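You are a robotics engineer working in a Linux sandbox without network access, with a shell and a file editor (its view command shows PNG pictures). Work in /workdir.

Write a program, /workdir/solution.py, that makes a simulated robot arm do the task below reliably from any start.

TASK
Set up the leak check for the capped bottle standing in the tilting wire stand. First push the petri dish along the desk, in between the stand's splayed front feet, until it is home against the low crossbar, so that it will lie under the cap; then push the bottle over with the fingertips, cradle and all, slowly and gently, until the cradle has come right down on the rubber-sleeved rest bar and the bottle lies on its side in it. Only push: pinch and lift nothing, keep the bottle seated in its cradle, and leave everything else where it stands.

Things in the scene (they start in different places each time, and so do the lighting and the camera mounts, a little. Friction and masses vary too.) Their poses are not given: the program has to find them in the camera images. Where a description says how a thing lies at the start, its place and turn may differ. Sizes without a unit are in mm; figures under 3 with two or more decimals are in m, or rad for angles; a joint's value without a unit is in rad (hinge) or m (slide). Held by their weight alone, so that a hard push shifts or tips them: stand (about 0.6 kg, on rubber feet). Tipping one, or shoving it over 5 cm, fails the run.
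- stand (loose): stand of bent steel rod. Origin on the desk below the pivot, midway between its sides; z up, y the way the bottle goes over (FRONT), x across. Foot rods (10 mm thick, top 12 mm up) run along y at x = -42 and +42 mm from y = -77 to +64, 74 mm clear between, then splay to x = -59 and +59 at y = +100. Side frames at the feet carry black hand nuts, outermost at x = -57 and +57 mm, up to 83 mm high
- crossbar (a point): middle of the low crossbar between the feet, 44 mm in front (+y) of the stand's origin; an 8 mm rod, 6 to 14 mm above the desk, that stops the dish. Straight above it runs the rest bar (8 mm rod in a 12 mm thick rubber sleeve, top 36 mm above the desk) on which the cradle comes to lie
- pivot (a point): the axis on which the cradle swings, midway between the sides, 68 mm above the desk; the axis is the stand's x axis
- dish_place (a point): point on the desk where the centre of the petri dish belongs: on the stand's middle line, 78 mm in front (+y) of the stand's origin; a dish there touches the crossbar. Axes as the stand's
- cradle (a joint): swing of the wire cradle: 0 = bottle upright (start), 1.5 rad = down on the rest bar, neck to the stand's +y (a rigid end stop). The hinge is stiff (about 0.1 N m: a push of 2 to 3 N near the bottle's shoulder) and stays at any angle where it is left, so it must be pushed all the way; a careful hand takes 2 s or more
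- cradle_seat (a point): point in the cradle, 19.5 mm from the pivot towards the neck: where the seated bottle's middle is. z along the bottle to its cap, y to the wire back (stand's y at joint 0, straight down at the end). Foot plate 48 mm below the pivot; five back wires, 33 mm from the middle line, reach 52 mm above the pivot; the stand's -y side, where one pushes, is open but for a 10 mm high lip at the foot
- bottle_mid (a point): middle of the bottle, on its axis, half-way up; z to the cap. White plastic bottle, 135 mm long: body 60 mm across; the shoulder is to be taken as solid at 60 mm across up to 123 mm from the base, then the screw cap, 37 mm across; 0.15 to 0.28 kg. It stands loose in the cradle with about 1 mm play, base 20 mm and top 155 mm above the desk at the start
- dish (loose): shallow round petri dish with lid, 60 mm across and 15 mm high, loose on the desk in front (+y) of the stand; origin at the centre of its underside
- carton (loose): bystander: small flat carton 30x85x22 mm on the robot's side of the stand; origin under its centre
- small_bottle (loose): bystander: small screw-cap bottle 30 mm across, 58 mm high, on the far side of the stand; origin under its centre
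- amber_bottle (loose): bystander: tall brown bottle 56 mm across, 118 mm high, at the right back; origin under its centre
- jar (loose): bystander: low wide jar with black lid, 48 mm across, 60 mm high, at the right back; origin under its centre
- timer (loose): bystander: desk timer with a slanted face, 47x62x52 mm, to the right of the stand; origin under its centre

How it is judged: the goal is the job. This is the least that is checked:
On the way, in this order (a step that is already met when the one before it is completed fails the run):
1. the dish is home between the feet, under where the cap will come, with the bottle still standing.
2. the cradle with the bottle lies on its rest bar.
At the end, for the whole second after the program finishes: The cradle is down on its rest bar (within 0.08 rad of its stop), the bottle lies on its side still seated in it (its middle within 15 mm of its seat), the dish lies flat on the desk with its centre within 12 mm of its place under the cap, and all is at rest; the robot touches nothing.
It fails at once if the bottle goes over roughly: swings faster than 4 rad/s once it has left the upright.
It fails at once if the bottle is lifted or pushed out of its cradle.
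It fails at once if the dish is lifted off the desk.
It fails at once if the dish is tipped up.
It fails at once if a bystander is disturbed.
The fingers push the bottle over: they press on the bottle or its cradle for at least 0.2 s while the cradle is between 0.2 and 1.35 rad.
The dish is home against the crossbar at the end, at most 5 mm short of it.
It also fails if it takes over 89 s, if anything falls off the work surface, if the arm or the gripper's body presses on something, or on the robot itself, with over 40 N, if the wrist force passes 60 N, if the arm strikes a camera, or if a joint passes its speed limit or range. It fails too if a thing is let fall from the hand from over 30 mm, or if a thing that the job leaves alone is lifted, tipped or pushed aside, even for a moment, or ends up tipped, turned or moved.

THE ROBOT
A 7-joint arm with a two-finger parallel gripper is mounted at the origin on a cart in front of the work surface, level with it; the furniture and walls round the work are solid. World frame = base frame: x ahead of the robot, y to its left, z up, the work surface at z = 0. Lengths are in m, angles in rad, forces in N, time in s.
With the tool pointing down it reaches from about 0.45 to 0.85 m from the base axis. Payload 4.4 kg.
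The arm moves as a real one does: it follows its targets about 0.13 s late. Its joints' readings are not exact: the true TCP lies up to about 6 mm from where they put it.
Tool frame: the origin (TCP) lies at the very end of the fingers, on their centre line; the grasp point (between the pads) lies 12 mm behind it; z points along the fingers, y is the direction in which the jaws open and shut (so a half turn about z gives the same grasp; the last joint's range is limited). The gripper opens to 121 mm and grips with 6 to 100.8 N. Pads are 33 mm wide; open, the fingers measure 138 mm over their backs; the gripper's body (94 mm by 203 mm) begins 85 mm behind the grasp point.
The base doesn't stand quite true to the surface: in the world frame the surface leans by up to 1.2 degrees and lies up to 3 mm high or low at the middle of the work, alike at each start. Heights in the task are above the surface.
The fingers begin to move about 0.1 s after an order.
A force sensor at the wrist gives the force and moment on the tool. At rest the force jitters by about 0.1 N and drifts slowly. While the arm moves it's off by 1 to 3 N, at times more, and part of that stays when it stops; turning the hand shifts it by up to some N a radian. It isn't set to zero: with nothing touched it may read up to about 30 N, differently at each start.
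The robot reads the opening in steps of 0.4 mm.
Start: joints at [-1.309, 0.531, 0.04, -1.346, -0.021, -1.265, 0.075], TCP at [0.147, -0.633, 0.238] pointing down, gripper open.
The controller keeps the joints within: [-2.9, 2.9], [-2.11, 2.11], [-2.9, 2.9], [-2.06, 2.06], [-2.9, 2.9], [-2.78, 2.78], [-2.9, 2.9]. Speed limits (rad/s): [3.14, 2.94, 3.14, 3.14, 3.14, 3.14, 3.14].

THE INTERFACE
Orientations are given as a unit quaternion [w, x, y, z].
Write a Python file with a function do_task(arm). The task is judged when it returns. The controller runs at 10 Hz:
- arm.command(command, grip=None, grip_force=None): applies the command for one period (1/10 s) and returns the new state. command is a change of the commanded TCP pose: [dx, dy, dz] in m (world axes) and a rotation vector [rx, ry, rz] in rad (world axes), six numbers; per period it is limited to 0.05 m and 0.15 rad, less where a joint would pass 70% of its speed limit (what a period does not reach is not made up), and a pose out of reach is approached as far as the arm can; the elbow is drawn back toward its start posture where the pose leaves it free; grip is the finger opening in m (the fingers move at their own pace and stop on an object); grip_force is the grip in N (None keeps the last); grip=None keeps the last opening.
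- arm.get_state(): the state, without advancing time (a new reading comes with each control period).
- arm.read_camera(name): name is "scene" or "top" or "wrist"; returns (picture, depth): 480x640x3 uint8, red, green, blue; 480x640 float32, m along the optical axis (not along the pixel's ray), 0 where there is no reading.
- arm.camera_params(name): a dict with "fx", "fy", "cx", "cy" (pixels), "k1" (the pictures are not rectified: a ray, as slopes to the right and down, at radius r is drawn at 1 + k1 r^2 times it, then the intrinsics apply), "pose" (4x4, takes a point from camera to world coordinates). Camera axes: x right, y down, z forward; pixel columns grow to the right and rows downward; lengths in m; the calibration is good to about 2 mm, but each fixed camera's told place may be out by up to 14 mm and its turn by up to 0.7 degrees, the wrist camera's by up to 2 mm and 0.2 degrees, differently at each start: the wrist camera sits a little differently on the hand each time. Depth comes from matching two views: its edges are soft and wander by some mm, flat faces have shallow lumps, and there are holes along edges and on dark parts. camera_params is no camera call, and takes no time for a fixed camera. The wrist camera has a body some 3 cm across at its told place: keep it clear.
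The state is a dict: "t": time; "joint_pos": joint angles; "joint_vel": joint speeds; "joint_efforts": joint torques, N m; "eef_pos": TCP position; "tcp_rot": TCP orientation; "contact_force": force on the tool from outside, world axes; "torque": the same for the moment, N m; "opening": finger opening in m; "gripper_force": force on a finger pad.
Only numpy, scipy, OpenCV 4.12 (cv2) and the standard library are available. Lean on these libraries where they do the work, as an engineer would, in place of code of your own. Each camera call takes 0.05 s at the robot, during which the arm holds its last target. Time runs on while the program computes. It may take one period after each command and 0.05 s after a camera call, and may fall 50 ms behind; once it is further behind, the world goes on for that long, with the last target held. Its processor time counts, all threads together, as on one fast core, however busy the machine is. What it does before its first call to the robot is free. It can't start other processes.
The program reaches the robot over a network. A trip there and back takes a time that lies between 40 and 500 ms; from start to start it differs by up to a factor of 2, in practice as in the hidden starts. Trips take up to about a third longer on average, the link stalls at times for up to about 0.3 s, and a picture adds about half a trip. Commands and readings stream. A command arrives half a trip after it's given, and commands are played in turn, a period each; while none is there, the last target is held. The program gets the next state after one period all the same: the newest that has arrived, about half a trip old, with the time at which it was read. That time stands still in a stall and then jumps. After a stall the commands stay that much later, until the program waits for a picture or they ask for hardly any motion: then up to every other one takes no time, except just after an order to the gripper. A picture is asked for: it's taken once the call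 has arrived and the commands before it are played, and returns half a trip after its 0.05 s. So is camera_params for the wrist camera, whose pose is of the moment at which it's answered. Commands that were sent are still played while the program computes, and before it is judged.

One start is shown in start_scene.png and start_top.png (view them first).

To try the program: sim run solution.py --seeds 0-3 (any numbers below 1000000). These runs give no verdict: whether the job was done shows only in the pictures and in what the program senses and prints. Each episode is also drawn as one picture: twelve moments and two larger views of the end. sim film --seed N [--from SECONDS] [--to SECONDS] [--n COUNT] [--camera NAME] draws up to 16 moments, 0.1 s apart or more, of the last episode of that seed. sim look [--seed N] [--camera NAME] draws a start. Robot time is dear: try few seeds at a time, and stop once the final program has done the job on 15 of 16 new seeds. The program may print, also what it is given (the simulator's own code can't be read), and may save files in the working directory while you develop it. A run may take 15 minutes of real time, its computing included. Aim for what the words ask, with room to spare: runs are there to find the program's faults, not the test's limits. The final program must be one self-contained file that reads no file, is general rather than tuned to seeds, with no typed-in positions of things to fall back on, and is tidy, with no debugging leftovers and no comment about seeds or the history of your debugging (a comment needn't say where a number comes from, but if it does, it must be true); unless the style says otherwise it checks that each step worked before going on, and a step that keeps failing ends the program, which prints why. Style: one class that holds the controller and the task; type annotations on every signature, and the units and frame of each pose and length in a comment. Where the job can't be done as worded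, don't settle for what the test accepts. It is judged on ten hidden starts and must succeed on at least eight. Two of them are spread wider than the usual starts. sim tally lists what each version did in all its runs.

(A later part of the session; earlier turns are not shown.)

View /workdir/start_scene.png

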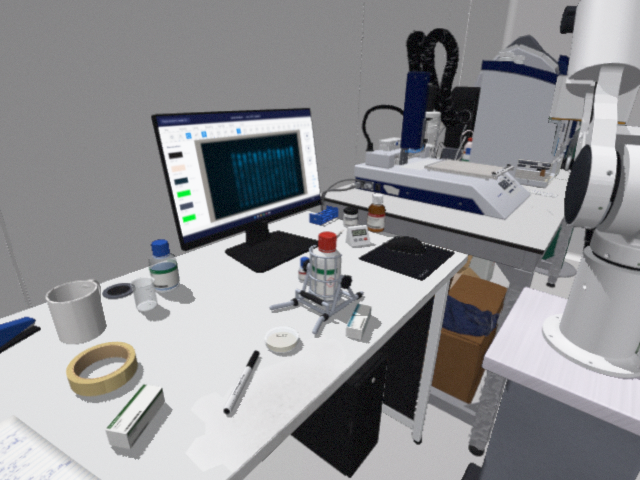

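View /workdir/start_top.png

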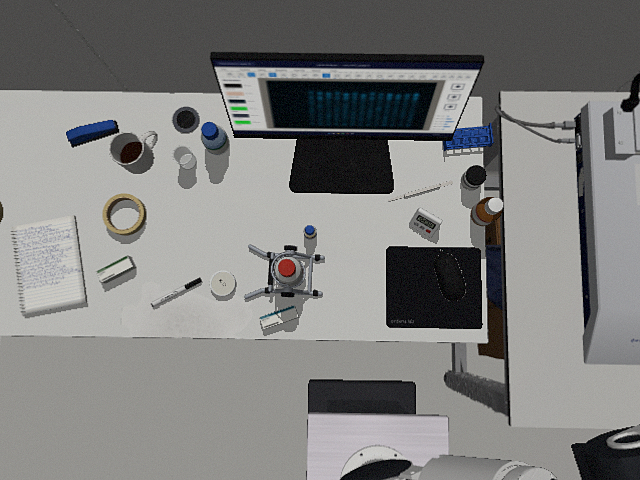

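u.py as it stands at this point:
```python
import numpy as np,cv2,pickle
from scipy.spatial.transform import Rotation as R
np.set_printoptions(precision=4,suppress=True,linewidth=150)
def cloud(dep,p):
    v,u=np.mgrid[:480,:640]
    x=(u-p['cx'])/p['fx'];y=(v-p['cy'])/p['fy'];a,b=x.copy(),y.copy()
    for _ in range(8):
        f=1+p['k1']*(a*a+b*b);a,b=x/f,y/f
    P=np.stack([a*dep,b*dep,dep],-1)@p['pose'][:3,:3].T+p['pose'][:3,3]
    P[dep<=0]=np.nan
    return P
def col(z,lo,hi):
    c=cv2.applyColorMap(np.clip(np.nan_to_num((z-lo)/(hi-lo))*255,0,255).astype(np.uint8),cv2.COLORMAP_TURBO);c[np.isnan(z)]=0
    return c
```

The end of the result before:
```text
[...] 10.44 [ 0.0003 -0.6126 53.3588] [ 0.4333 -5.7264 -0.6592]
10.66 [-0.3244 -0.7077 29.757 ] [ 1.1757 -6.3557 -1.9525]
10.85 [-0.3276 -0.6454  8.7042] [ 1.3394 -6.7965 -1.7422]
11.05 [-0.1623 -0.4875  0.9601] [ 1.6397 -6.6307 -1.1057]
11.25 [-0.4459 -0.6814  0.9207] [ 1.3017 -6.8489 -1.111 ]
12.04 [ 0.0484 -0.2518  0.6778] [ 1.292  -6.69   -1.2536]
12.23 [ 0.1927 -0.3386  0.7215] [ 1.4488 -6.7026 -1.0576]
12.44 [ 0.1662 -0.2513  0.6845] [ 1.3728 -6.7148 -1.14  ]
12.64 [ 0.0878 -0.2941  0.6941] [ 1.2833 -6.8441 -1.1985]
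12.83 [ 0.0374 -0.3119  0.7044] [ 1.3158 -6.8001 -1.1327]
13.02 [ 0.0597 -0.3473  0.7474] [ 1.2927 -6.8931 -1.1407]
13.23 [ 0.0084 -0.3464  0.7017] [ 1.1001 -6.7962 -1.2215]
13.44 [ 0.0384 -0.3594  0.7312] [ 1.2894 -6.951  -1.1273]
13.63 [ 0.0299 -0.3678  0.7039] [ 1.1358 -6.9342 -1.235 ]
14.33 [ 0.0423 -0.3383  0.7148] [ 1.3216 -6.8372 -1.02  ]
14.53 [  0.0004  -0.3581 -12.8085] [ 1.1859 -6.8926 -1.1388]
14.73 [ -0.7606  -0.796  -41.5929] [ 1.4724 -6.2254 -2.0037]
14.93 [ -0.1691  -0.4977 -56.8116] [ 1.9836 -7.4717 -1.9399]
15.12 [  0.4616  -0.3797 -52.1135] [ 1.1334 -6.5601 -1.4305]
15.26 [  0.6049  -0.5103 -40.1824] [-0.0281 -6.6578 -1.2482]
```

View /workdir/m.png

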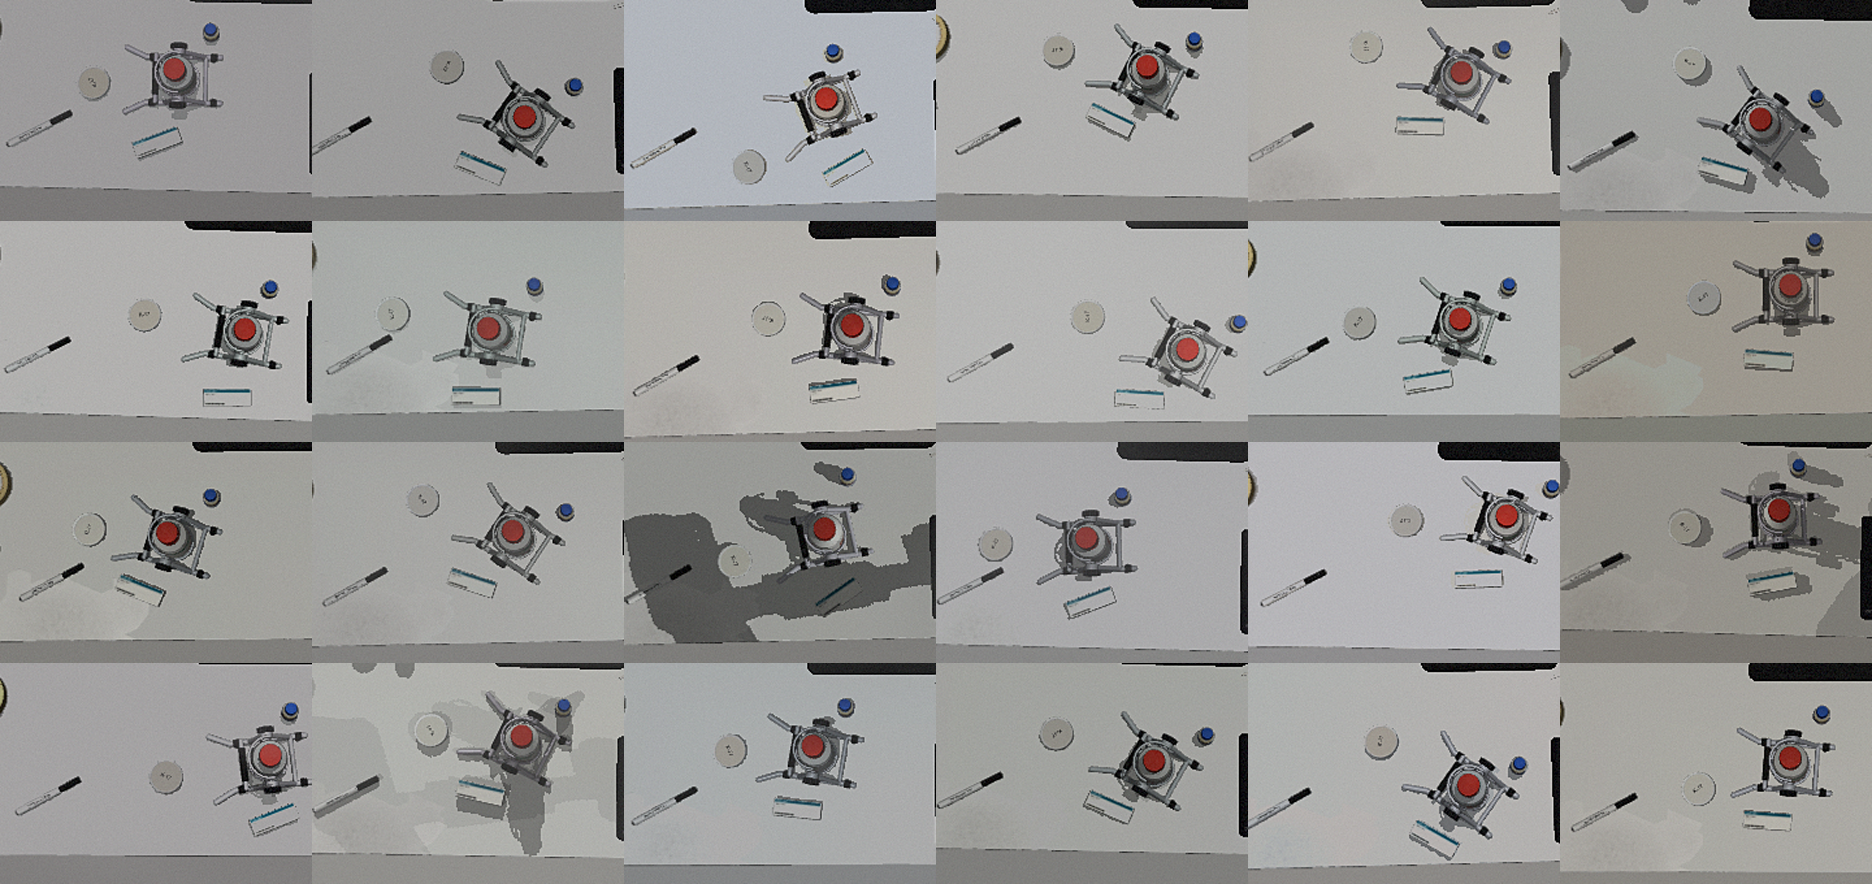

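```bash
cd /workdir; python3 -c "
from u import *
from scipy.optimize import least_squares
L=sum([pickle.load(open(f'data/p1_{f}.pkl','rb'))['log'] for f in ('4670','5326')],[])
q=np.array([l[2]['joint_pos'] for l in L]);p=np.array([l[2]['eef_pos'] for l in L])
r=np.hypot(p[:,0],p[:,1])
def m(x,r,z): 
    return np.arccos(np.clip((r**2+(z+x[0])**2-x[1]**2-x[2]**2)/(2*x[1]*x[2]),-1,1))
s=least_squares(lambda x:m(x,r,p[:,2])+q[:,3],[.1,.42,.4]);print(s.x,s.fun.std())
def fk(x,q):
    T=R.identity();P=np.zeros(3)
    for a,v,d in zip('zyzyzyz',q*[1,1,1,-1,1,-1,1],[x[0],0,x[1],0,x[2],0,x[3]]):
        T=T*R.from_euler(a,v);P=P+T.apply([0,0,d])
    return P
s2=least_squares(lambda x:np.concatenate([fk(x,a)-b for a,b in zip(q[::10],p[::10])]),[.36,.42,.4,.4]);print(s2.x,s2.fun.std())
for z in (0,.1,.125,.2): print(z,[(r,round(float(m(s.x,r,z)),3)) for r in (.40,.42,.44,.46,.48,.5)])
"
```

```text
[0.0592 0.4625 0.4625] 0.027623392862654573
[-12.3633   0.5292   0.4237 -12.2749] 0.020854623545437004
0 [(0.4, 2.237), (0.42, 2.189), (0.44, 2.14), (0.46, 2.091), (0.48, 2.041), (0.5, 1.99)]
0.1 [(0.4, 2.173), (0.42, 2.128), (0.44, 2.081), (0.46, 2.033), (0.48, 1.985), (0.5, 1.935)]
0.125 [(0.4, 2.149), (0.42, 2.104), (0.44, 2.058), (0.46, 2.011), (0.48, 1.963), (0.5, 1.914)]
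0.2 [(0.4, 2.059), (0.42, 2.016), (0.44, 1.972), (0.46, 1.927), (0.48, 1.88), (0.5, 1.832)]
```

```bash
cd /workdir; python3 -c "
from u import *
from scipy.optimize import least_squares
L=sum([pickle.load(open(f'data/p1_{f}.pkl','rb'))['log'] for f in ('4670','5326')],[])
q=np.array([l[2]['joint_pos'] for l in L]);p=np.array([l[2]['eef_pos'] for l in L])
# linear fit of link offsets
A=[];err=[]
for a,l in zip(q,L):
    T=R.identity();row=[np.eye(3)]
    for ax,v in zip('zyzyzyz',a*[1,1,1,-1,1,-1,1]):
        T=T*R.from_euler(ax,v);row.append(T.as_matrix())
    A.append(np.hstack([row[0][:,2:],row[1][:,:1],row[3],row[5][:,::2],row[4][:,:1],row[7][:,2:]]));err.append((T.inv()*R.from_quat(np.roll(l[2]['tcp_rot'],-1))).as_rotvec())
A=np.vstack(A);x=np.linalg.lstsq(A,p.ravel(),rcond=None)[0];print(x,(A@x-p.ravel()).std(),np.abs(err).mean(0))
r=np.hypot(p[:,0],p[:,1])
for i in range(0,len(L),12): print(r[i].round(3),p[i,2].round(3),q[i])
"
```

```text
[ 0.1041  0.0052  0.0102 -0.0381  0.5099  0.0665  0.4162 -0.0338  0.1441] 0.006525299491125571 [0.     0.     3.1416]
0.65 0.238 [-1.3087  0.5319  0.0403 -1.3465 -0.0213 -1.265   0.0754]
0.553 0.301 [-1.2723  0.3222 -0.0009 -1.5133  0.     -1.304   0.0651]
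0.546 0.301 [-1.0538  0.288   0.1262 -1.557  -0.0369 -1.2975 -0.0666]
0.532 0.301 [-0.5695  0.2326  0.3469 -1.6356 -0.081  -1.2861 -0.3689]
0.519 0.301 [-0.0697  0.1964  0.459  -1.6873 -0.0902 -1.2775 -0.6717]
0.515 0.278 [ 0.2008  0.2163  0.3419 -1.7173 -0.0754 -1.2192 -0.788 ]
0.515 0.201 [ 0.3371  0.3008  0.1781 -1.8113 -0.0599 -1.0337 -0.8124]
0.585 0.2 [ 0.5142  0.4256  0.1514 -1.6217 -0.0696 -1.0993 -0.6684]
0.586 0.071 [ 0.5711  0.58    0.0706 -1.7446 -0.0517 -0.8184 -0.6845]
0.586 0.071 [ 0.5961  0.5866  0.0343 -1.7356 -0.0248 -0.8187 -0.7085]
0.586 0.071 [ 0.613   0.5912  0.0095 -1.7293 -0.0059 -0.8201 -0.7252]
0.585 0.2 [ 0.6161  0.4481  0.0044 -1.5898 -0.0012 -1.1014 -0.7307]
0.472 0.201 [ 0.4248  0.2762 -0.1042 -1.8579  0.0346 -1.0078 -1.0419]
0.464 0.192 [ 0.3997  0.2736 -0.1152 -1.8893  0.0386 -0.9783 -1.0827]
0.464 0.131 [ 0.3965  0.3543 -0.1146 -1.966   0.0559 -0.8233 -1.099 ]
0.556 0.299 [-1.2745  0.3277  0.0004 -1.5089 -0.0005 -1.302   0.0661]
0.555 0.301 [-1.115   0.3086  0.0997 -1.5286 -0.0313 -1.3047 -0.0486]
0.56 0.301 [-0.6806  0.2889  0.3211 -1.5585 -0.0926 -1.3077 -0.359 ]
0.565 0.301 [-0.1923  0.285   0.4611 -1.572  -0.1289 -1.3132 -0.6872]
0.568 0.295 [ 0.0988  0.2993  0.3836 -1.5618 -0.1144 -1.3001 -0.8518]
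0.567 0.201 [ 0.2394  0.3873  0.1971 -1.6799 -0.0826 -1.0817 -0.8892]
0.625 0.2 [ 0.4008  0.4905  0.1758 -1.5122 -0.0891 -1.1467 -0.7582]
0.63 0.079 [ 0.4611  0.6313  0.0992 -1.6145 -0.0735 -0.8999 -0.7628]
0.631 0.071 [ 0.4868  0.6472  0.06   -1.6113 -0.0456 -0.8832 -0.7863]
0.63 0.071 [ 0.5029  0.6516  0.035  -1.6048 -0.0263 -0.8846 -0.8026]
0.631 0.195 [ 0.5035  0.5252  0.0353 -1.4737 -0.0197 -1.1389 -0.8081]
0.543 0.201 [ 0.3322  0.384  -0.0412 -1.6934  0.0185 -1.0634 -1.0634]
0.524 0.198 [ 0.2697  0.3582 -0.0643 -1.7445  0.0274 -1.0369 -1.1543]
0.523 0.131 [ 0.2698  0.4359 -0.0665 -1.8254  0.0379 -0.8804 -1.164 ]
```

```bash
cd /workdir; cat > solution.py <<'E'
"""Leak check: push the petri dish home under the stand, then push the bottle over.

Lengths are in m, angles in rad, forces in N, times in s. Frames:
  world  the robot's base frame.
  stand  origin on the desk under the pivot, z the desk's normal, y the way the bottle goes over.
  tool   origin at the fingertips, z along the fingers, y the way the jaws move.
A pose is a 4x4 matrix that takes points from the frame it names to the world.
The hand points down with its x axis (the camera's side) to the stand's front, so the
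fingers' -x edges push the dish and their +x edges push the bottle.
"""
from __future__ import annotations

from typing import Any, Callable

import cv2
import numpy as np
from scipy.optimize import least_squares
from scipy.spatial import cKDTree
from scipy.spatial.transform import Rotation

Array = np.ndarray

# Stand: rods as (one end, other end, radius), stand frame, m.
RODS = [((-0.042, -0.077, 0.007), (-0.042, 0.064, 0.007), 0.005),
        ((0.042, -0.077, 0.007), (0.042, 0.064, 0.007), 0.005),
        ((-0.042, 0.064, 0.007), (-0.059, 0.100, 0.007), 0.005),
        ((0.042, 0.064, 0.007), (0.059, 0.100, 0.007), 0.005),
        ((-0.030, 0.044, 0.030), (0.030, 0.044, 0.030), 0.006)]
PIVOT = np.array([0.0, 0.0, 0.068])  # stand frame, m
DISH_PLACE = np.array([0.0, 0.078])  # stand frame, m
FEET_END_Y = 0.100                   # stand frame, m
REST_ANGLE = 1.5                     # cradle on its rest bar, rad

# Dish and bottle, m. Places on the bottle are along its axis, from the pivot to the cap.
DISH_RADIUS, DISH_HEIGHT = 0.030, 0.015
BODY_RADIUS, CAP_RADIUS = 0.030, 0.0185
BASE_AT, SHOULDER_AT, CAP_END_AT = -0.048, 0.075, 0.087
BOTTLE_PLAY = 0.001

# Hand, tool frame, m.
FINGER_HALF_WIDTH, FINGER_THICKNESS = 0.0165, 0.0085
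PALM_HALF_SIZE = np.array([0.047, 0.1015])
PALM_BEHIND_TIPS = 0.097

# Motion.
PERIOD = 0.1                    # s
TRAVEL_HEIGHT = 0.30            # fingertips on the way from the start, world z, m
CLEAR_HEIGHT = 0.20             # fingertips passing over the bottle, stand z, m
DISH_TIP_HEIGHT = 0.006         # fingertips while pushing the dish, stand z, m
DISH_OPENING = 0.026            # the two finger edges steer the dish but cannot grip it, m
RUN_UP = 0.006                  # gap to a thing before pushing it, m
PUSH_AT = (0.056, 0.051)        # on the bottle, first and last: any drag is into the seat, m
CREEP_STEP = 0.00015            # per period while feeling for a stop, m
STOP_FORCE = 2.0                # rise in force that marks a stop, N
BUMP_FORCE = 7.0                # change in force that breaks off a move, N

# Checks.
DISH_GAP_OK, DISH_SIDE_OK = 0.0025, 0.009  # m
ANGLE_OK, SEAT_OK = 0.04, 0.008            # rad, m
ATTEMPTS = 3
LAST_DISH_START, LAST_BOTTLE_START = 48.0, 70.0  # later pushes would run out of time, s


class LeakCheck:
    """Controller, perception and task sequence for setting up the leak check."""

    def __init__(self, arm: Any) -> None:
        self.arm = arm
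        self.state: dict[str, Any] = arm.get_state()
        self.target = self.measured_pose()  # commanded tool pose
        self.stand = np.eye(4)              # stand pose
        self.camera_shift = np.zeros(3)     # correction of the wrist camera's place, tool frame, m
        self.tall_points = np.empty((0, 3))  # what could meet the gripper's body, stand frame, m

    # ---------------------------------------------------------------- task

    def run(self) -> None:
        """Do the job; raises RuntimeError, with the reason, when a step keeps failing."""
        dish = self.survey()
        self.fly_to_stand()
        self.look_at_stand()
        self.bring_dish_home(dish)
        self.lay_bottle_down()

    def bring_dish_home(self, dish: Array) -> None:
        """Push and check until the dish, now near `dish` (stand xy, m), is at the crossbar."""
        for _ in range(ATTEMPTS):
            if self.state["t"] > LAST_DISH_START:
                break
            points, eye = self.look_at_dish(dish)
            dish = self.find_dish(points, eye, dish, 0.05)
            self.push_dish(self.plan_dish_push(dish, points))
            points, eye = self.look_at_stand()
            dish = self.find_dish(points, eye, DISH_PLACE, 0.12)
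            if self.dish_is_home(dish):
                return
        raise RuntimeError("the dish did not get home; the bottle is left standing")

    def lay_bottle_down(self) -> None:
        """Push and check until the cradle is on its rest bar."""
        angle = 0.0
        for _ in range(ATTEMPTS):
            if self.state["t"] > LAST_BOTTLE_START:
                break
            self.push_bottle(angle)
            points, eye = self.look_at_stand()
            angle, slip = self.find_bottle(points)
            print(f"cradle at {angle:.3f} rad, bottle {slip * 1e3:.1f} mm from its seat")
            if slip > SEAT_OK:
                raise RuntimeError("the bottle has slipped in its cradle")
            if angle > REST_ANGLE - ANGLE_OK:
                if not self.dish_is_home(self.find_dish(points, eye, DISH_PLACE, 0.03)):
                    raise RuntimeError("the bottle is down, but the dish is no longer home")
                return
        raise RuntimeError("the cradle did not come down on its rest bar")

    @staticmethod
    def dish_is_home(dish: Array) -> bool:
        """Report and judge the dish's centre (stand xy, m)."""
        side, gap = dish - DISH_PLACE
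        print(f"dish {gap * 1e3:.1f} mm from the crossbar, {side * 1e3:.1f} mm off the middle")
        return gap < DISH_GAP_OK and abs(side) < DISH_SIDE_OK

    def push_dish(self, path: Array) -> None:
        """Push along `path`, rows of fingertip-edge x, y (stand, m) and hand turn (rad)."""
        poses = [self.hand_pose((x, y, DISH_TIP_HEIGHT), turn, -1) for x, y, turn in path]
        up = self.stand[:3, 2]
        self.move([self.shifted(poses[0], up * 0.07)], 0.15)
        self.move([self.shifted(poses[0], up * 0.025)], 0.10)
        if self.move(poses[:1], 0.025, guarded=True):
            if self.move(poses[1:], 0.025, guarded=True):
                self.creep_to_stop(-self.stand[:3, 1], 0.009)
            self.move([self.shifted(self.target, self.target[:3, 0] * RUN_UP)], 0.02)
        self.rise()

    def push_bottle(self, start: float) -> None:
        """Lead the bottle round from cradle angle `start` (rad) onto the rest bar."""
        angles = np.linspace(start, max(start, REST_ANGLE - 0.08), 40)
        poses = [self.hand_pose(self.bottle_contact(a, 0.0), 0.0, 1) for a in angles]
        near = self.hand_pose(self.bottle_contact(start, RUN_UP + 0.004), 0.0, 1)
        up = self.stand[:3, 2]
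        above = self.shifted(near, up * (CLEAR_HEIGHT - self.to_stand(near[:3, 3])[2]))
        self.move([above], 0.10, grip=0.0)
        self.hold(4)
        if self.move([near], 0.06, guarded=True):
            if self.move(poses, 0.016, guarded=True):
                self.creep_to_stop(-up, 0.010)
            self.move([self.shifted(self.target, (up - self.stand[:3, 1] / 4) * 0.01)], 0.02)
        self.rise()

    @staticmethod
    def bottle_contact(angle: float, gap: float) -> Array:
        """Point (stand, m) `gap` m off where the fingers push the bottle at `angle` (rad)."""
        along = np.interp(angle, (0.0, REST_ANGLE), PUSH_AT)
        out = BODY_RADIUS - BOTTLE_PLAY + gap
        sin, cos = np.sin(angle), np.cos(angle)
        return PIVOT + np.array([0.0, along * sin - out * cos, along * cos + out * sin])

    # ---------------------------------------------------------------- planning

    def plan_dish_push(self, dish: Array, points: Array) -> Array:
        """The straightest push from `dish` (stand xy, m) that clears `points` (stand, m)."""
        apart = np.linalg.norm(points[:, :2] - dish, axis=1)
        low = points[(points[:, 2] > 0.004) & (points[:, 2] < 0.07)
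                     & (apart > DISH_RADIUS + 0.004) & (apart < 0.13), :2][::2]
        finger_half_size = np.array([FINGER_HALF_WIDTH, DISH_OPENING / 2 + FINGER_THICKNESS])
        best, best_room = None, -np.inf
        for swerve in np.radians(sorted(range(-60, 61, 10), key=abs)):
            path = self.dish_path(dish, swerve)
            room = min(min(self.clearance(low, row, finger_half_size),
                           self.clearance(self.tall_points[:, :2], row, PALM_HALF_SIZE) - 0.005)
                       for row in path[::3])
            if room > best_room:
                best, best_room = path, room
            if room > 0.006:
                break
        if best_room < 0.001:
            raise RuntimeError("there is no room for the hand behind the dish")
        return best

    @staticmethod
    def dish_path(dish: Array, swerve: float) -> Array:
        """Rows of fingertip-edge x, y (stand, m) and hand turn (rad) that steer the dish home.

        The dish follows a Bezier curve from `dish` (stand xy, m) to just short of the crossbar.
        The hand starts turned by `swerve` (rad) from the direct line and ends square to the stand.
        """
        between_feet = dish[1] < FEET_END_Y
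        end = np.array([dish[0] if between_feet else 0.0,
                        min(DISH_PLACE[1] + 0.004, dish[1] - 0.0005)])
        reach = np.linalg.norm(dish - end) / 3
        first = np.arctan2(end[0] - dish[0], dish[1] - end[1]) + 0.7 * swerve
        controls = (dish, dish + reach * np.array([np.sin(first), -np.cos(first)]),
                    end + np.array([0.0, reach]), end)
        u = np.linspace(0.0, 1.0, 30)[:, None]
        weights = ((1 - u) ** 3, 3 * u * (1 - u) ** 2, 3 * u ** 2 * (1 - u), u ** 3)
        centres = sum(w * c for w, c in zip(weights, controls))
        dx, dy = np.gradient(centres, axis=0).T
        turns = np.arctan2(dx, -dy) + 0.3 * swerve * (1 - u[:, 0])
        back = np.column_stack([-np.sin(turns), np.cos(turns)])
        edges = centres + back * np.sqrt(DISH_RADIUS ** 2 - (DISH_OPENING / 2) ** 2)
        return np.vstack([np.r_[edges[0] + RUN_UP * back[0], turns[0]],
                          np.column_stack([edges, turns])])

    @staticmethod
    def clearance(points: Array, row: Array, half_size: Array) -> float:
        """Least distance (m) from `points` (stand xy) to a box round the hand at a path row."""
        sin, cos = np.sin(row[2]), np.cos(row[2])
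        local = (points - row[:2]) @ np.array([[-sin, cos], [cos, sin]]) - (FINGER_HALF_WIDTH, 0)
        outside = np.maximum(np.abs(local) - half_size, 0.0)
        return float(np.linalg.norm(outside, axis=1).min(initial=1.0))

    def hand_pose(self, point: Any, turn: float = 0.0, edge: int = 0) -> Array:
        """Tool pose with the fingertips' middle (edge 0) or +-x edge at `point` (stand, m).

        `turn` (rad) is about the stand's z. Near the base, where the elbow cannot fold
        any further, the wrist leans outwards.
        """
        place = self.stand[:3, :3] @ np.asarray(point) + self.stand[:3, 3]
        radius = np.hypot(place[0], place[1])
        lean = np.clip((0.505 - 0.4 * place[2] - radius) / 0.4, 0.0, 0.2)
        outwards = Rotation.from_rotvec(lean * np.array([-place[1], place[0], 0.0]) / radius)
        down = Rotation.from_euler("xz", [np.pi, np.pi / 2 + turn])
        rotation = outwards.as_matrix() @ self.stand[:3, :3] @ down.as_matrix()
        return self.pose(rotation, place - edge * FINGER_HALF_WIDTH * rotation[:, 0])

    # ---------------------------------------------------------------- motion

    def step(self, pose: Array, grip: float | None = None) -> None:
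        """Command the tool pose `pose`, and the opening `grip` (m), for one period."""
        self.state = self.arm.command(self.difference(self.target, pose), grip=grip)
        self.target = pose

    def hold(self, periods: int) -> Array:
        """Stay put; returns the mean of the last few force readings (world, N)."""
        forces = []
        for _ in range(periods):
            self.step(self.target)
            forces.append(self.state["contact_force"])
        return np.mean(forces[-3:], axis=0)

    def settle(self) -> Array:
        """Wait until the readings show the arm at rest; returns the force there (world, N)."""
        self.hold(4)
        self.arm.camera_params("wrist")  # answered only once all commands have been played
        return self.hold(4)

    def move(self, poses: list[Array], speed: float, grip: float | None = None,
             guarded: bool = False) -> bool:
        """Pass through tool `poses` at `speed` (m/s), starting and stopping softly.

        A guarded move is broken off, and returns False, when the hand bumps into something.
        """
        poses = [self.target, *poses]
        legs = np.array([self.difference(a, b) for a, b in zip(poses, poses[1:])])
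        times = np.maximum(np.linalg.norm(legs[:, :3], axis=1) / speed,
                           np.linalg.norm(legs[:, 3:], axis=1) / 0.7)
        knots = np.r_[0.0, np.cumsum(times + 1e-6)]
        pace = np.convolve(np.ones(int(knots[-1] / PERIOD) + 1), np.ones(5))
        at_rest = self.hold(3) if guarded else None
        for time in np.cumsum(pace) / pace.sum() * knots[-1]:
            progress = np.interp(time, knots, np.arange(len(knots)))
            leg = min(int(progress), len(legs) - 1)
            part = legs[leg] * (progress - leg)
            turned = Rotation.from_rotvec(part[3:]).as_matrix() @ poses[leg][:3, :3]
            self.step(self.pose(turned, poses[leg][:3, 3] + part[:3]), grip)
            if guarded and np.linalg.norm(self.state["contact_force"] - at_rest) > BUMP_FORCE:
                print("unexpected contact: backing off")
                self.move([self.measured_pose()], 0.05)
                return False
        return True

    def creep_to_stop(self, direction: Array, limit: float) -> None:
        """Creep along `direction` (world) until something resists, for at most `limit` m."""
        at_rest = self.settle()
        for _ in range(round(limit / CREEP_STEP)):
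            self.step(self.shifted(self.target, direction * CREEP_STEP))
            if (at_rest - self.state["contact_force"]) @ direction > STOP_FORCE:
                return

    def rise(self) -> None:
        """Go straight up until the fingertips are above the standing bottle."""
        climb = CLEAR_HEIGHT - self.to_stand(self.target[:3, 3])[2]
        self.move([self.shifted(self.target, self.stand[:3, 2] * climb)], 0.18)

    def fly_to_stand(self) -> None:
        """Swing round the base, high up, from the start pose to above the stand."""
        goal = self.stand_view_pose()
        ends = [(np.hypot(p[0, 3], p[1, 3]), np.arctan2(p[1, 3], p[0, 3]),
                 np.arctan2(p[1, 0], p[0, 0])) for p in (self.target, goal)]
        poses = [self.shifted(self.target, np.array([0, 0, TRAVEL_HEIGHT - self.target[2, 3]]))]
        for radius, bearing, heading in np.linspace(*ends, 12)[1:]:
            place = np.array([radius * np.cos(bearing), radius * np.sin(bearing), TRAVEL_HEIGHT])
            poses.append(self.pose(Rotation.from_euler("xz", [np.pi, heading]).as_matrix(), place))
        self.move(poses, 0.25, grip=DISH_OPENING)

    # ---------------------------------------------------------------- perception

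    def survey(self) -> Array:
        """Place the stand roughly from the top camera; returns the dish's centre (stand xy, m)."""
        picture, depth = self.arm.read_camera("top")
        camera = self.arm.camera_params("top")
        world = self.unproject(depth, camera)
        red, green, blue = np.moveaxis(picture.astype(np.float32), 2, 0)
        cap_height = PIVOT[2] + CAP_END_AT
        mask = (red > 1.5 * np.maximum(green, blue) + 5) & (abs(world[..., 2] - cap_height) < 0.03)
        count, labels, stats, _ = cv2.connectedComponentsWithStats(mask.astype(np.uint8))
        if count < 2:
            raise RuntimeError("the bottle's cap is not to be seen")
        cap = np.median(world[labels == 1 + np.argmax(stats[1:, cv2.CC_STAT_AREA])], axis=0)
        self.stand[:2, 3] = cap[:2]

        world = world[depth > 0]
        self.fit_desk(world, 0.03)
        self.find_stand_heading(world)
        self.fit_stand(world, 0.008)
        points = self.to_stand(world)
        apart = np.hypot(points[:, 0], points[:, 1])
        self.tall_points = points[(points[:, 2] > PALM_BEHIND_TIPS - 0.01) & (points[:, 2] < 0.3)
                                  & (apart > 0.08) & (apart < 0.45)]
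        return self.find_dish(points, self.to_stand(camera["pose"][:3, 3]), np.array([0, 0.2]), 0.13)

    def stand_view_pose(self) -> Array:
        """Tool pose from which the wrist camera sees the feet, the dish's place and the bottle."""
        return self.hand_pose((0.0, -0.02, CLEAR_HEIGHT))

    def look_at_stand(self) -> tuple[Array, Array]:
        """Update the stand's pose; returns the points seen and the camera's place (stand, m)."""
        world, eye = self.look_from(self.stand_view_pose())
        self.fit_desk(world, 0.03)
        self.fit_stand(world, 0.025)
        self.fit_stand(world, 0.004)
        return self.to_stand(world), self.to_stand(eye)

    def look_at_dish(self, dish: Array) -> tuple[Array, Array]:
        """Points round `dish` (stand xy, m) and behind it, and the camera's place (stand, m)."""
        world, eye = self.look_from(self.hand_pose((dish[0], dish[1] - 0.04, CLEAR_HEIGHT)))
        return self.to_stand(world), self.to_stand(eye)

    def look_from(self, pose: Array) -> tuple[Array, Array]:
        """Wrist points, and the camera's place (world, m), with the tool at `pose`."""
        self.move([pose], 0.18, grip=DISH_OPENING)
        self.hold(7)
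        _, depth = self.arm.read_camera("wrist")
        camera = self.arm.camera_params("wrist")
        self.hold(1)
        self.target = self.measured_pose()
        if np.linalg.norm(self.target[:3, 3] - pose[:3, 3]) > 0.02:
            raise RuntimeError("the arm cannot reach its viewpoint")
        world = self.unproject(depth, camera)[depth > 0]
        self.fit_camera_shift(world)
        shift = self.target[:3, :3] @ self.camera_shift
        return world + shift, camera["pose"][:3, 3] + shift

    def fit_camera_shift(self, world: Array) -> None:
        """Correct the wrist camera's place by where it sees the fingers' +x sides (world, m)."""
        x, y, z = ((world - self.target[:3, 3]) @ self.target[:3, :3]).T
        side = (abs(x - FINGER_HALF_WIDTH) < 0.005) & (abs(y) < 0.03) & (z > -0.04) & (z < -0.005)
        if np.count_nonzero(side) > 100:
            self.camera_shift[0] = FINGER_HALF_WIDTH - np.median(x[side])

    def fit_desk(self, world: Array, band: float) -> None:
        """Set the stand frame on the desk: a plane through points (world) within `band` m of it."""
        points = self.to_stand(world[::3])
        points = points[np.hypot(points[:, 0], points[:, 1]) < 0.2]
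        points = points[abs(points[:, 2]) < band]
        if len(points) < 1000:
            raise RuntimeError("the desk is not to be seen")
        basis = np.column_stack([points[:, :2], np.ones(len(points))])
        plane = np.array([0.0, 0.0, np.median(points[:, 2])])
        for limit in (0.006, 0.004, 0.003, 0.002):
            near = abs(basis @ plane - points[:, 2]) < limit
            plane = np.linalg.lstsq(basis[near], points[near, 2], rcond=None)[0]
        tilt = Rotation.from_rotvec([plane[1], -plane[0], 0.0]).as_matrix()
        self.stand = self.stand @ self.pose(tilt, np.array([0.0, 0.0, plane[2]]))

    def find_stand_heading(self, world: Array) -> None:
        """Turn the stand frame about its z until its rods best meet the points (world, m)."""
        points = self.to_stand(world)
        tree = cKDTree(points[(points[:, 2] > 0.005) & (np.linalg.norm(points, axis=1) < 0.14)])
        tops = np.vstack([np.linspace(a, b, 12) + (0, 0, radius) for a, b, radius in RODS])
        turns = Rotation.from_euler("z", np.radians(np.arange(0, 360, 2))[:, None]).as_matrix()
        misses = np.minimum(tree.query(tops @ turns.transpose(0, 2, 1))[0], 0.012).mean(axis=1)
        self.stand = self.stand @ self.pose(turns[np.argmin(misses)], np.zeros(3))

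    def fit_stand(self, world: Array, band: float) -> None:
        """Slide and turn the stand frame to fit the points (world) within `band` m of its rods."""
        points = self.to_stand(world)
        height = points[:, 2]
        feet = (height > 0.007) & (height < 0.0135)
        bar = (height > 0.031) & (height < 0.039)
        points = points[(feet | bar) & (np.hypot(points[:, 0], points[:, 1]) < 0.15)]
        points = points[self.rod_distance(points) < band]
        if len(points) < 60:
            raise RuntimeError("the stand's feet are not to be seen")

        def change(values: Array) -> Array:
            return self.pose(Rotation.from_euler("z", values[2]).as_matrix(), np.r_[values[:2], 0])

        def misses(values: Array) -> Array:
            moved = change(values)
            return self.rod_distance((points - moved[:3, 3]) @ moved[:3, :3])

        self.stand = self.stand @ change(self.robust_fit(misses, np.zeros(3), band / 5))

    @staticmethod
    def rod_distance(points: Array) -> Array:
        """Signed distance (m) of `points` (stand, m) from the nearest rod's surface."""
        distances = []
        for start, end, radius in RODS:
            axis, offset = np.subtract(end, start), points - start
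            along = np.clip(offset @ axis / (axis @ axis), 0.0, 1.0)
            distances.append(np.linalg.norm(offset - along[:, None] * axis, axis=1) - radius)
        return np.min(distances, axis=0)

    def find_dish(self, points: Array, eye: Array, near: Array, reach: float) -> Array:
        """The dish's centre within `reach` m of `near`, in `points` seen from `eye` (all stand, m)."""
        points = points[np.linalg.norm(points[:, :2] - near, axis=1) < reach + 0.04]
        lid = points[abs(points[:, 2] - DISH_HEIGHT) < 0.003, :2]
        desk = points[points[:, 2] < 0.003, :2]
        if len(lid) < 100:
            raise RuntimeError("the dish is not to be seen")
        grid = near + np.mgrid[-reach:reach:0.004, -reach:reach:0.004].reshape(2, -1).T
        on_lid, on_desk = (cKDTree(cloud).query_ball_point(grid, DISH_RADIUS, return_length=True)
                           for cloud in (lid, desk[::4]))
        centre = grid[np.argmax(on_lid - 4 * on_desk)]

        # Half-height points lie on the wall where that faces the camera; on the far side
        # they hang behind the lid's edge, and go back up their rays to it.
        offset = points[:, :2] - centre
        rim = points[(abs(points[:, 2] - DISH_HEIGHT / 2) < 0.004)
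                     & (abs(np.linalg.norm(offset, axis=1) - DISH_RADIUS) < 0.007)]
        if len(rim) < 20:
            raise RuntimeError("the dish's rim is not to be seen")
        rays = rim - eye
        far = np.sum((rim[:, :2] - centre) * rays[:, :2], axis=1) > 0
        rim = rim[:, :2] + (far * (DISH_HEIGHT - rim[:, 2]) / rays[:, 2])[:, None] * rays[:, :2]
        return self.robust_fit(lambda c: np.linalg.norm(rim - c, axis=1) - DISH_RADIUS, centre, 0.001)

    def find_bottle(self, points: Array) -> tuple[float, float]:
        """Cradle angle (rad) and the bottle's distance from its seat (m), from `points` (stand, m)."""
        points = points[(abs(points[:, 0]) < 0.015) & (points[:, 2] > PIVOT[2])] - PIVOT
        x, y, z = points[np.linalg.norm(points, axis=1) < 0.11].T
        if len(x) < 300:
            raise RuntimeError("the bottle is not to be seen")

        def along_and_out(angle: float, lift: float) -> tuple[Array, Array]:
            sin, cos = np.sin(angle), np.cos(angle)
            return y * sin + z * cos, np.hypot(x, z * sin - y * cos - lift)

        def misses(values: Any) -> Array:
            along, out = along_and_out(*values)
            body = np.maximum(out - BODY_RADIUS, np.maximum(BASE_AT - along, along - SHOULDER_AT))
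            cap = np.maximum(out - CAP_RADIUS, abs(along - SHOULDER_AT) - (CAP_END_AT - SHOULDER_AT))
            return np.minimum(body, cap)

        rough = min(np.arange(0.0, 1.6, 0.04),
                    key=lambda a: np.minimum(abs(misses((a, 0.0))), 0.004).sum())
        angle, lift = self.robust_fit(misses, np.array([rough, 0.0]), 0.0005)
        along, out = along_and_out(angle, lift)
        cap_end = np.percentile(along[out < CAP_RADIUS + 0.002], 97)
        return float(angle), float(np.hypot(cap_end - CAP_END_AT, lift))

    # ---------------------------------------------------------------- geometry

    @staticmethod
    def robust_fit(misses: Callable[[Array], Array], guess: Array, scale: float) -> Array:
        """Values near `guess` that minimise `misses` (m), discounting those beyond `scale` m."""
        return guess + least_squares(lambda change: misses(guess + change) / scale,
                                     np.zeros(len(guess)), loss="cauchy", x_scale=0.002,
                                     max_nfev=40).x

    @staticmethod
    def unproject(depth: Array, camera: dict[str, Any]) -> Array:
        """The point (world, m) at each pixel of `depth` (m along the optical axis)."""
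        rows, columns = np.indices(depth.shape, dtype=np.float32)
        x, y = (columns - camera["cx"]) / camera["fx"], (rows - camera["cy"]) / camera["fy"]
        drawn, stretch = x * x + y * y, 1.0
        for _ in range(4):
            stretch = 1.0 + camera["k1"] * drawn / stretch ** 2
        local = np.dstack([x / stretch * depth, y / stretch * depth, depth])
        return local @ camera["pose"][:3, :3].T + camera["pose"][:3, 3]

    def to_stand(self, world: Array) -> Array:
        """Points (world, m) in the stand frame."""
        return (world - self.stand[:3, 3]) @ self.stand[:3, :3]

    def measured_pose(self) -> Array:
        """The tool pose in the newest reading."""
        rotation = Rotation.from_quat(np.roll(self.state["tcp_rot"], -1))
        return self.pose(rotation.as_matrix(), self.state["eef_pos"])

    @staticmethod
    def pose(rotation: Array, place: Array) -> Array:
        """The pose with a 3x3 `rotation` and its origin at `place` (m)."""
        pose = np.eye(4)
        pose[:3, :3], pose[:3, 3] = rotation, place
        return pose

    def shifted(self, pose: Array, offset: Array) -> Array:
        """`pose` moved by `offset` (world, m)."""
        return self.pose(pose[:3, :3], pose[:3, 3] + offset)

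    @staticmethod
    def difference(start: Array, end: Array) -> Array:
        """Shift (m) and rotation vector (rad), in world axes, from one pose to another."""
        turn = Rotation.from_matrix(end[:3, :3] @ start[:3, :3].T).as_rotvec()
        return np.r_[end[:3, 3] - start[:3, 3], turn]


def do_task(arm: Any) -> None:
    """Set up the leak check, or stop and print why it could not be done."""
    try:
        LeakCheck(arm).run()
    except RuntimeError as reason:
        print(f"stopped: {reason}")
    else:
        print("done: the dish is home and the bottle lies over it")
E
cat > off.py <<'E'
from u import *
import solution as S,time
for f in ('4670','5326'):
    d=pickle.load(open(f'data/p1_{f}.pkl','rb'))
    class A:
        def get_state(s): return d['log'][0][2]
        def read_camera(s,n): return d[n][:2]
        def camera_params(s,n): return d[n][2]
    L=S.LeakCheck(A());t=time.process_time();dish=L.survey();print('top',L.stand[:3,3],np.degrees(np.arctan2(L.stand[1,0],L.stand[0,0])),dish,time.process_time()-t)
    st=L.stand.copy()
    for i in (0,3,4):
        im,dep,p,s=d['views'][i];L.stand=st.copy();t=time.process_time()
        w=L.unproject(dep,p)[dep>0];L.fit_desk(w,.03);L.fit_stand(w,.025);L.fit_stand(w,.004);P=L.to_stand(w)
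        cap=P[(abs(P[:,2]-.155)<.002)&(np.hypot(P[:,0],P[:,1])<.03)]
        print(i,L.stand[:3,3],np.degrees(np.arctan2(L.stand[1,0],L.stand[0,0])),'cap',cap.mean(0)*1e3,L.find_bottle(P),time.process_time()-t)
        if i==0:
            s0=L.stand.copy();t=time.process_time();dd=L.find_dish(P,L.to_stand(p['pose'][:3,3]),dish,.05);pa=L.plan_dish_push(dd,P);print('dish',dd,pa[0],pa[-1],time.process_time()-t)
            im,dep,p,s=d['views'][1];P=L.to_stand(L.unproject(dep,p)[dep>0]);print(L.find_dish(P,L.to_stand(p['pose'][:3,3]),dish,.05))
E
OMP_NUM_THREADS=1 python3 off.py
```

```text
top [0.4661 0.1718 0.0024] -12.959547743699282 [-0.0216  0.1884] 0.117986017
0 [0.4544 0.1649 0.0002] -10.527982468551276 cap [  0.4666   1.3712 155.2313] (-0.017794961216038487, 0.0014647327328887625) 0.08458695699999996
dish [-0.0165  0.1875] [-0.0468  0.2007  1.1602] [ 0.0003  0.109  -0.0101] 0.10149275700000004
[-0.0143  0.1872]
3 [0.4534 0.1657 0.0002] -10.551269761605543 cap [  0.3774   0.4537 155.2407] (-0.006953599206867389, 0.003780647197146541) 0.089262583
4 [0.4539 0.1656 0.0003] -10.488713883371936 cap [  0.3703   0.6519 155.2434] (-0.01161869861344892, 0.00398429740806588) 0.105243372
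top [ 0.533   0.1449 -0.0102] -26.53860759947348 [-0.054   0.1871] 0.10888905599999998
0 [ 0.529   0.1435 -0.0018] -25.360877038386324 cap [  0.0125   1.6813 155.2797] (-0.013435464561118979, 0.0015081151305464484) 0.0887553929999998
dish [-0.0512  0.1903] [-0.0658  0.22    0.4561] [-0.0008  0.109   0.0292] 0.036616562000000075
[-0.0492  0.1903]
3 [ 0.5284  0.1444 -0.0017] -25.60505092061168 cap [ -0.212    0.8588 155.255 ] (-0.007255957805953464, 0.004411389137426075) 0.08438158699999998
4 [ 0.5287  0.1446 -0.0017] -25.42648589306661 cap [ -0.0002   0.4369 155.3042] (-0.018049270787682516, 0.004579524739802449) 0.1035385390000001
```

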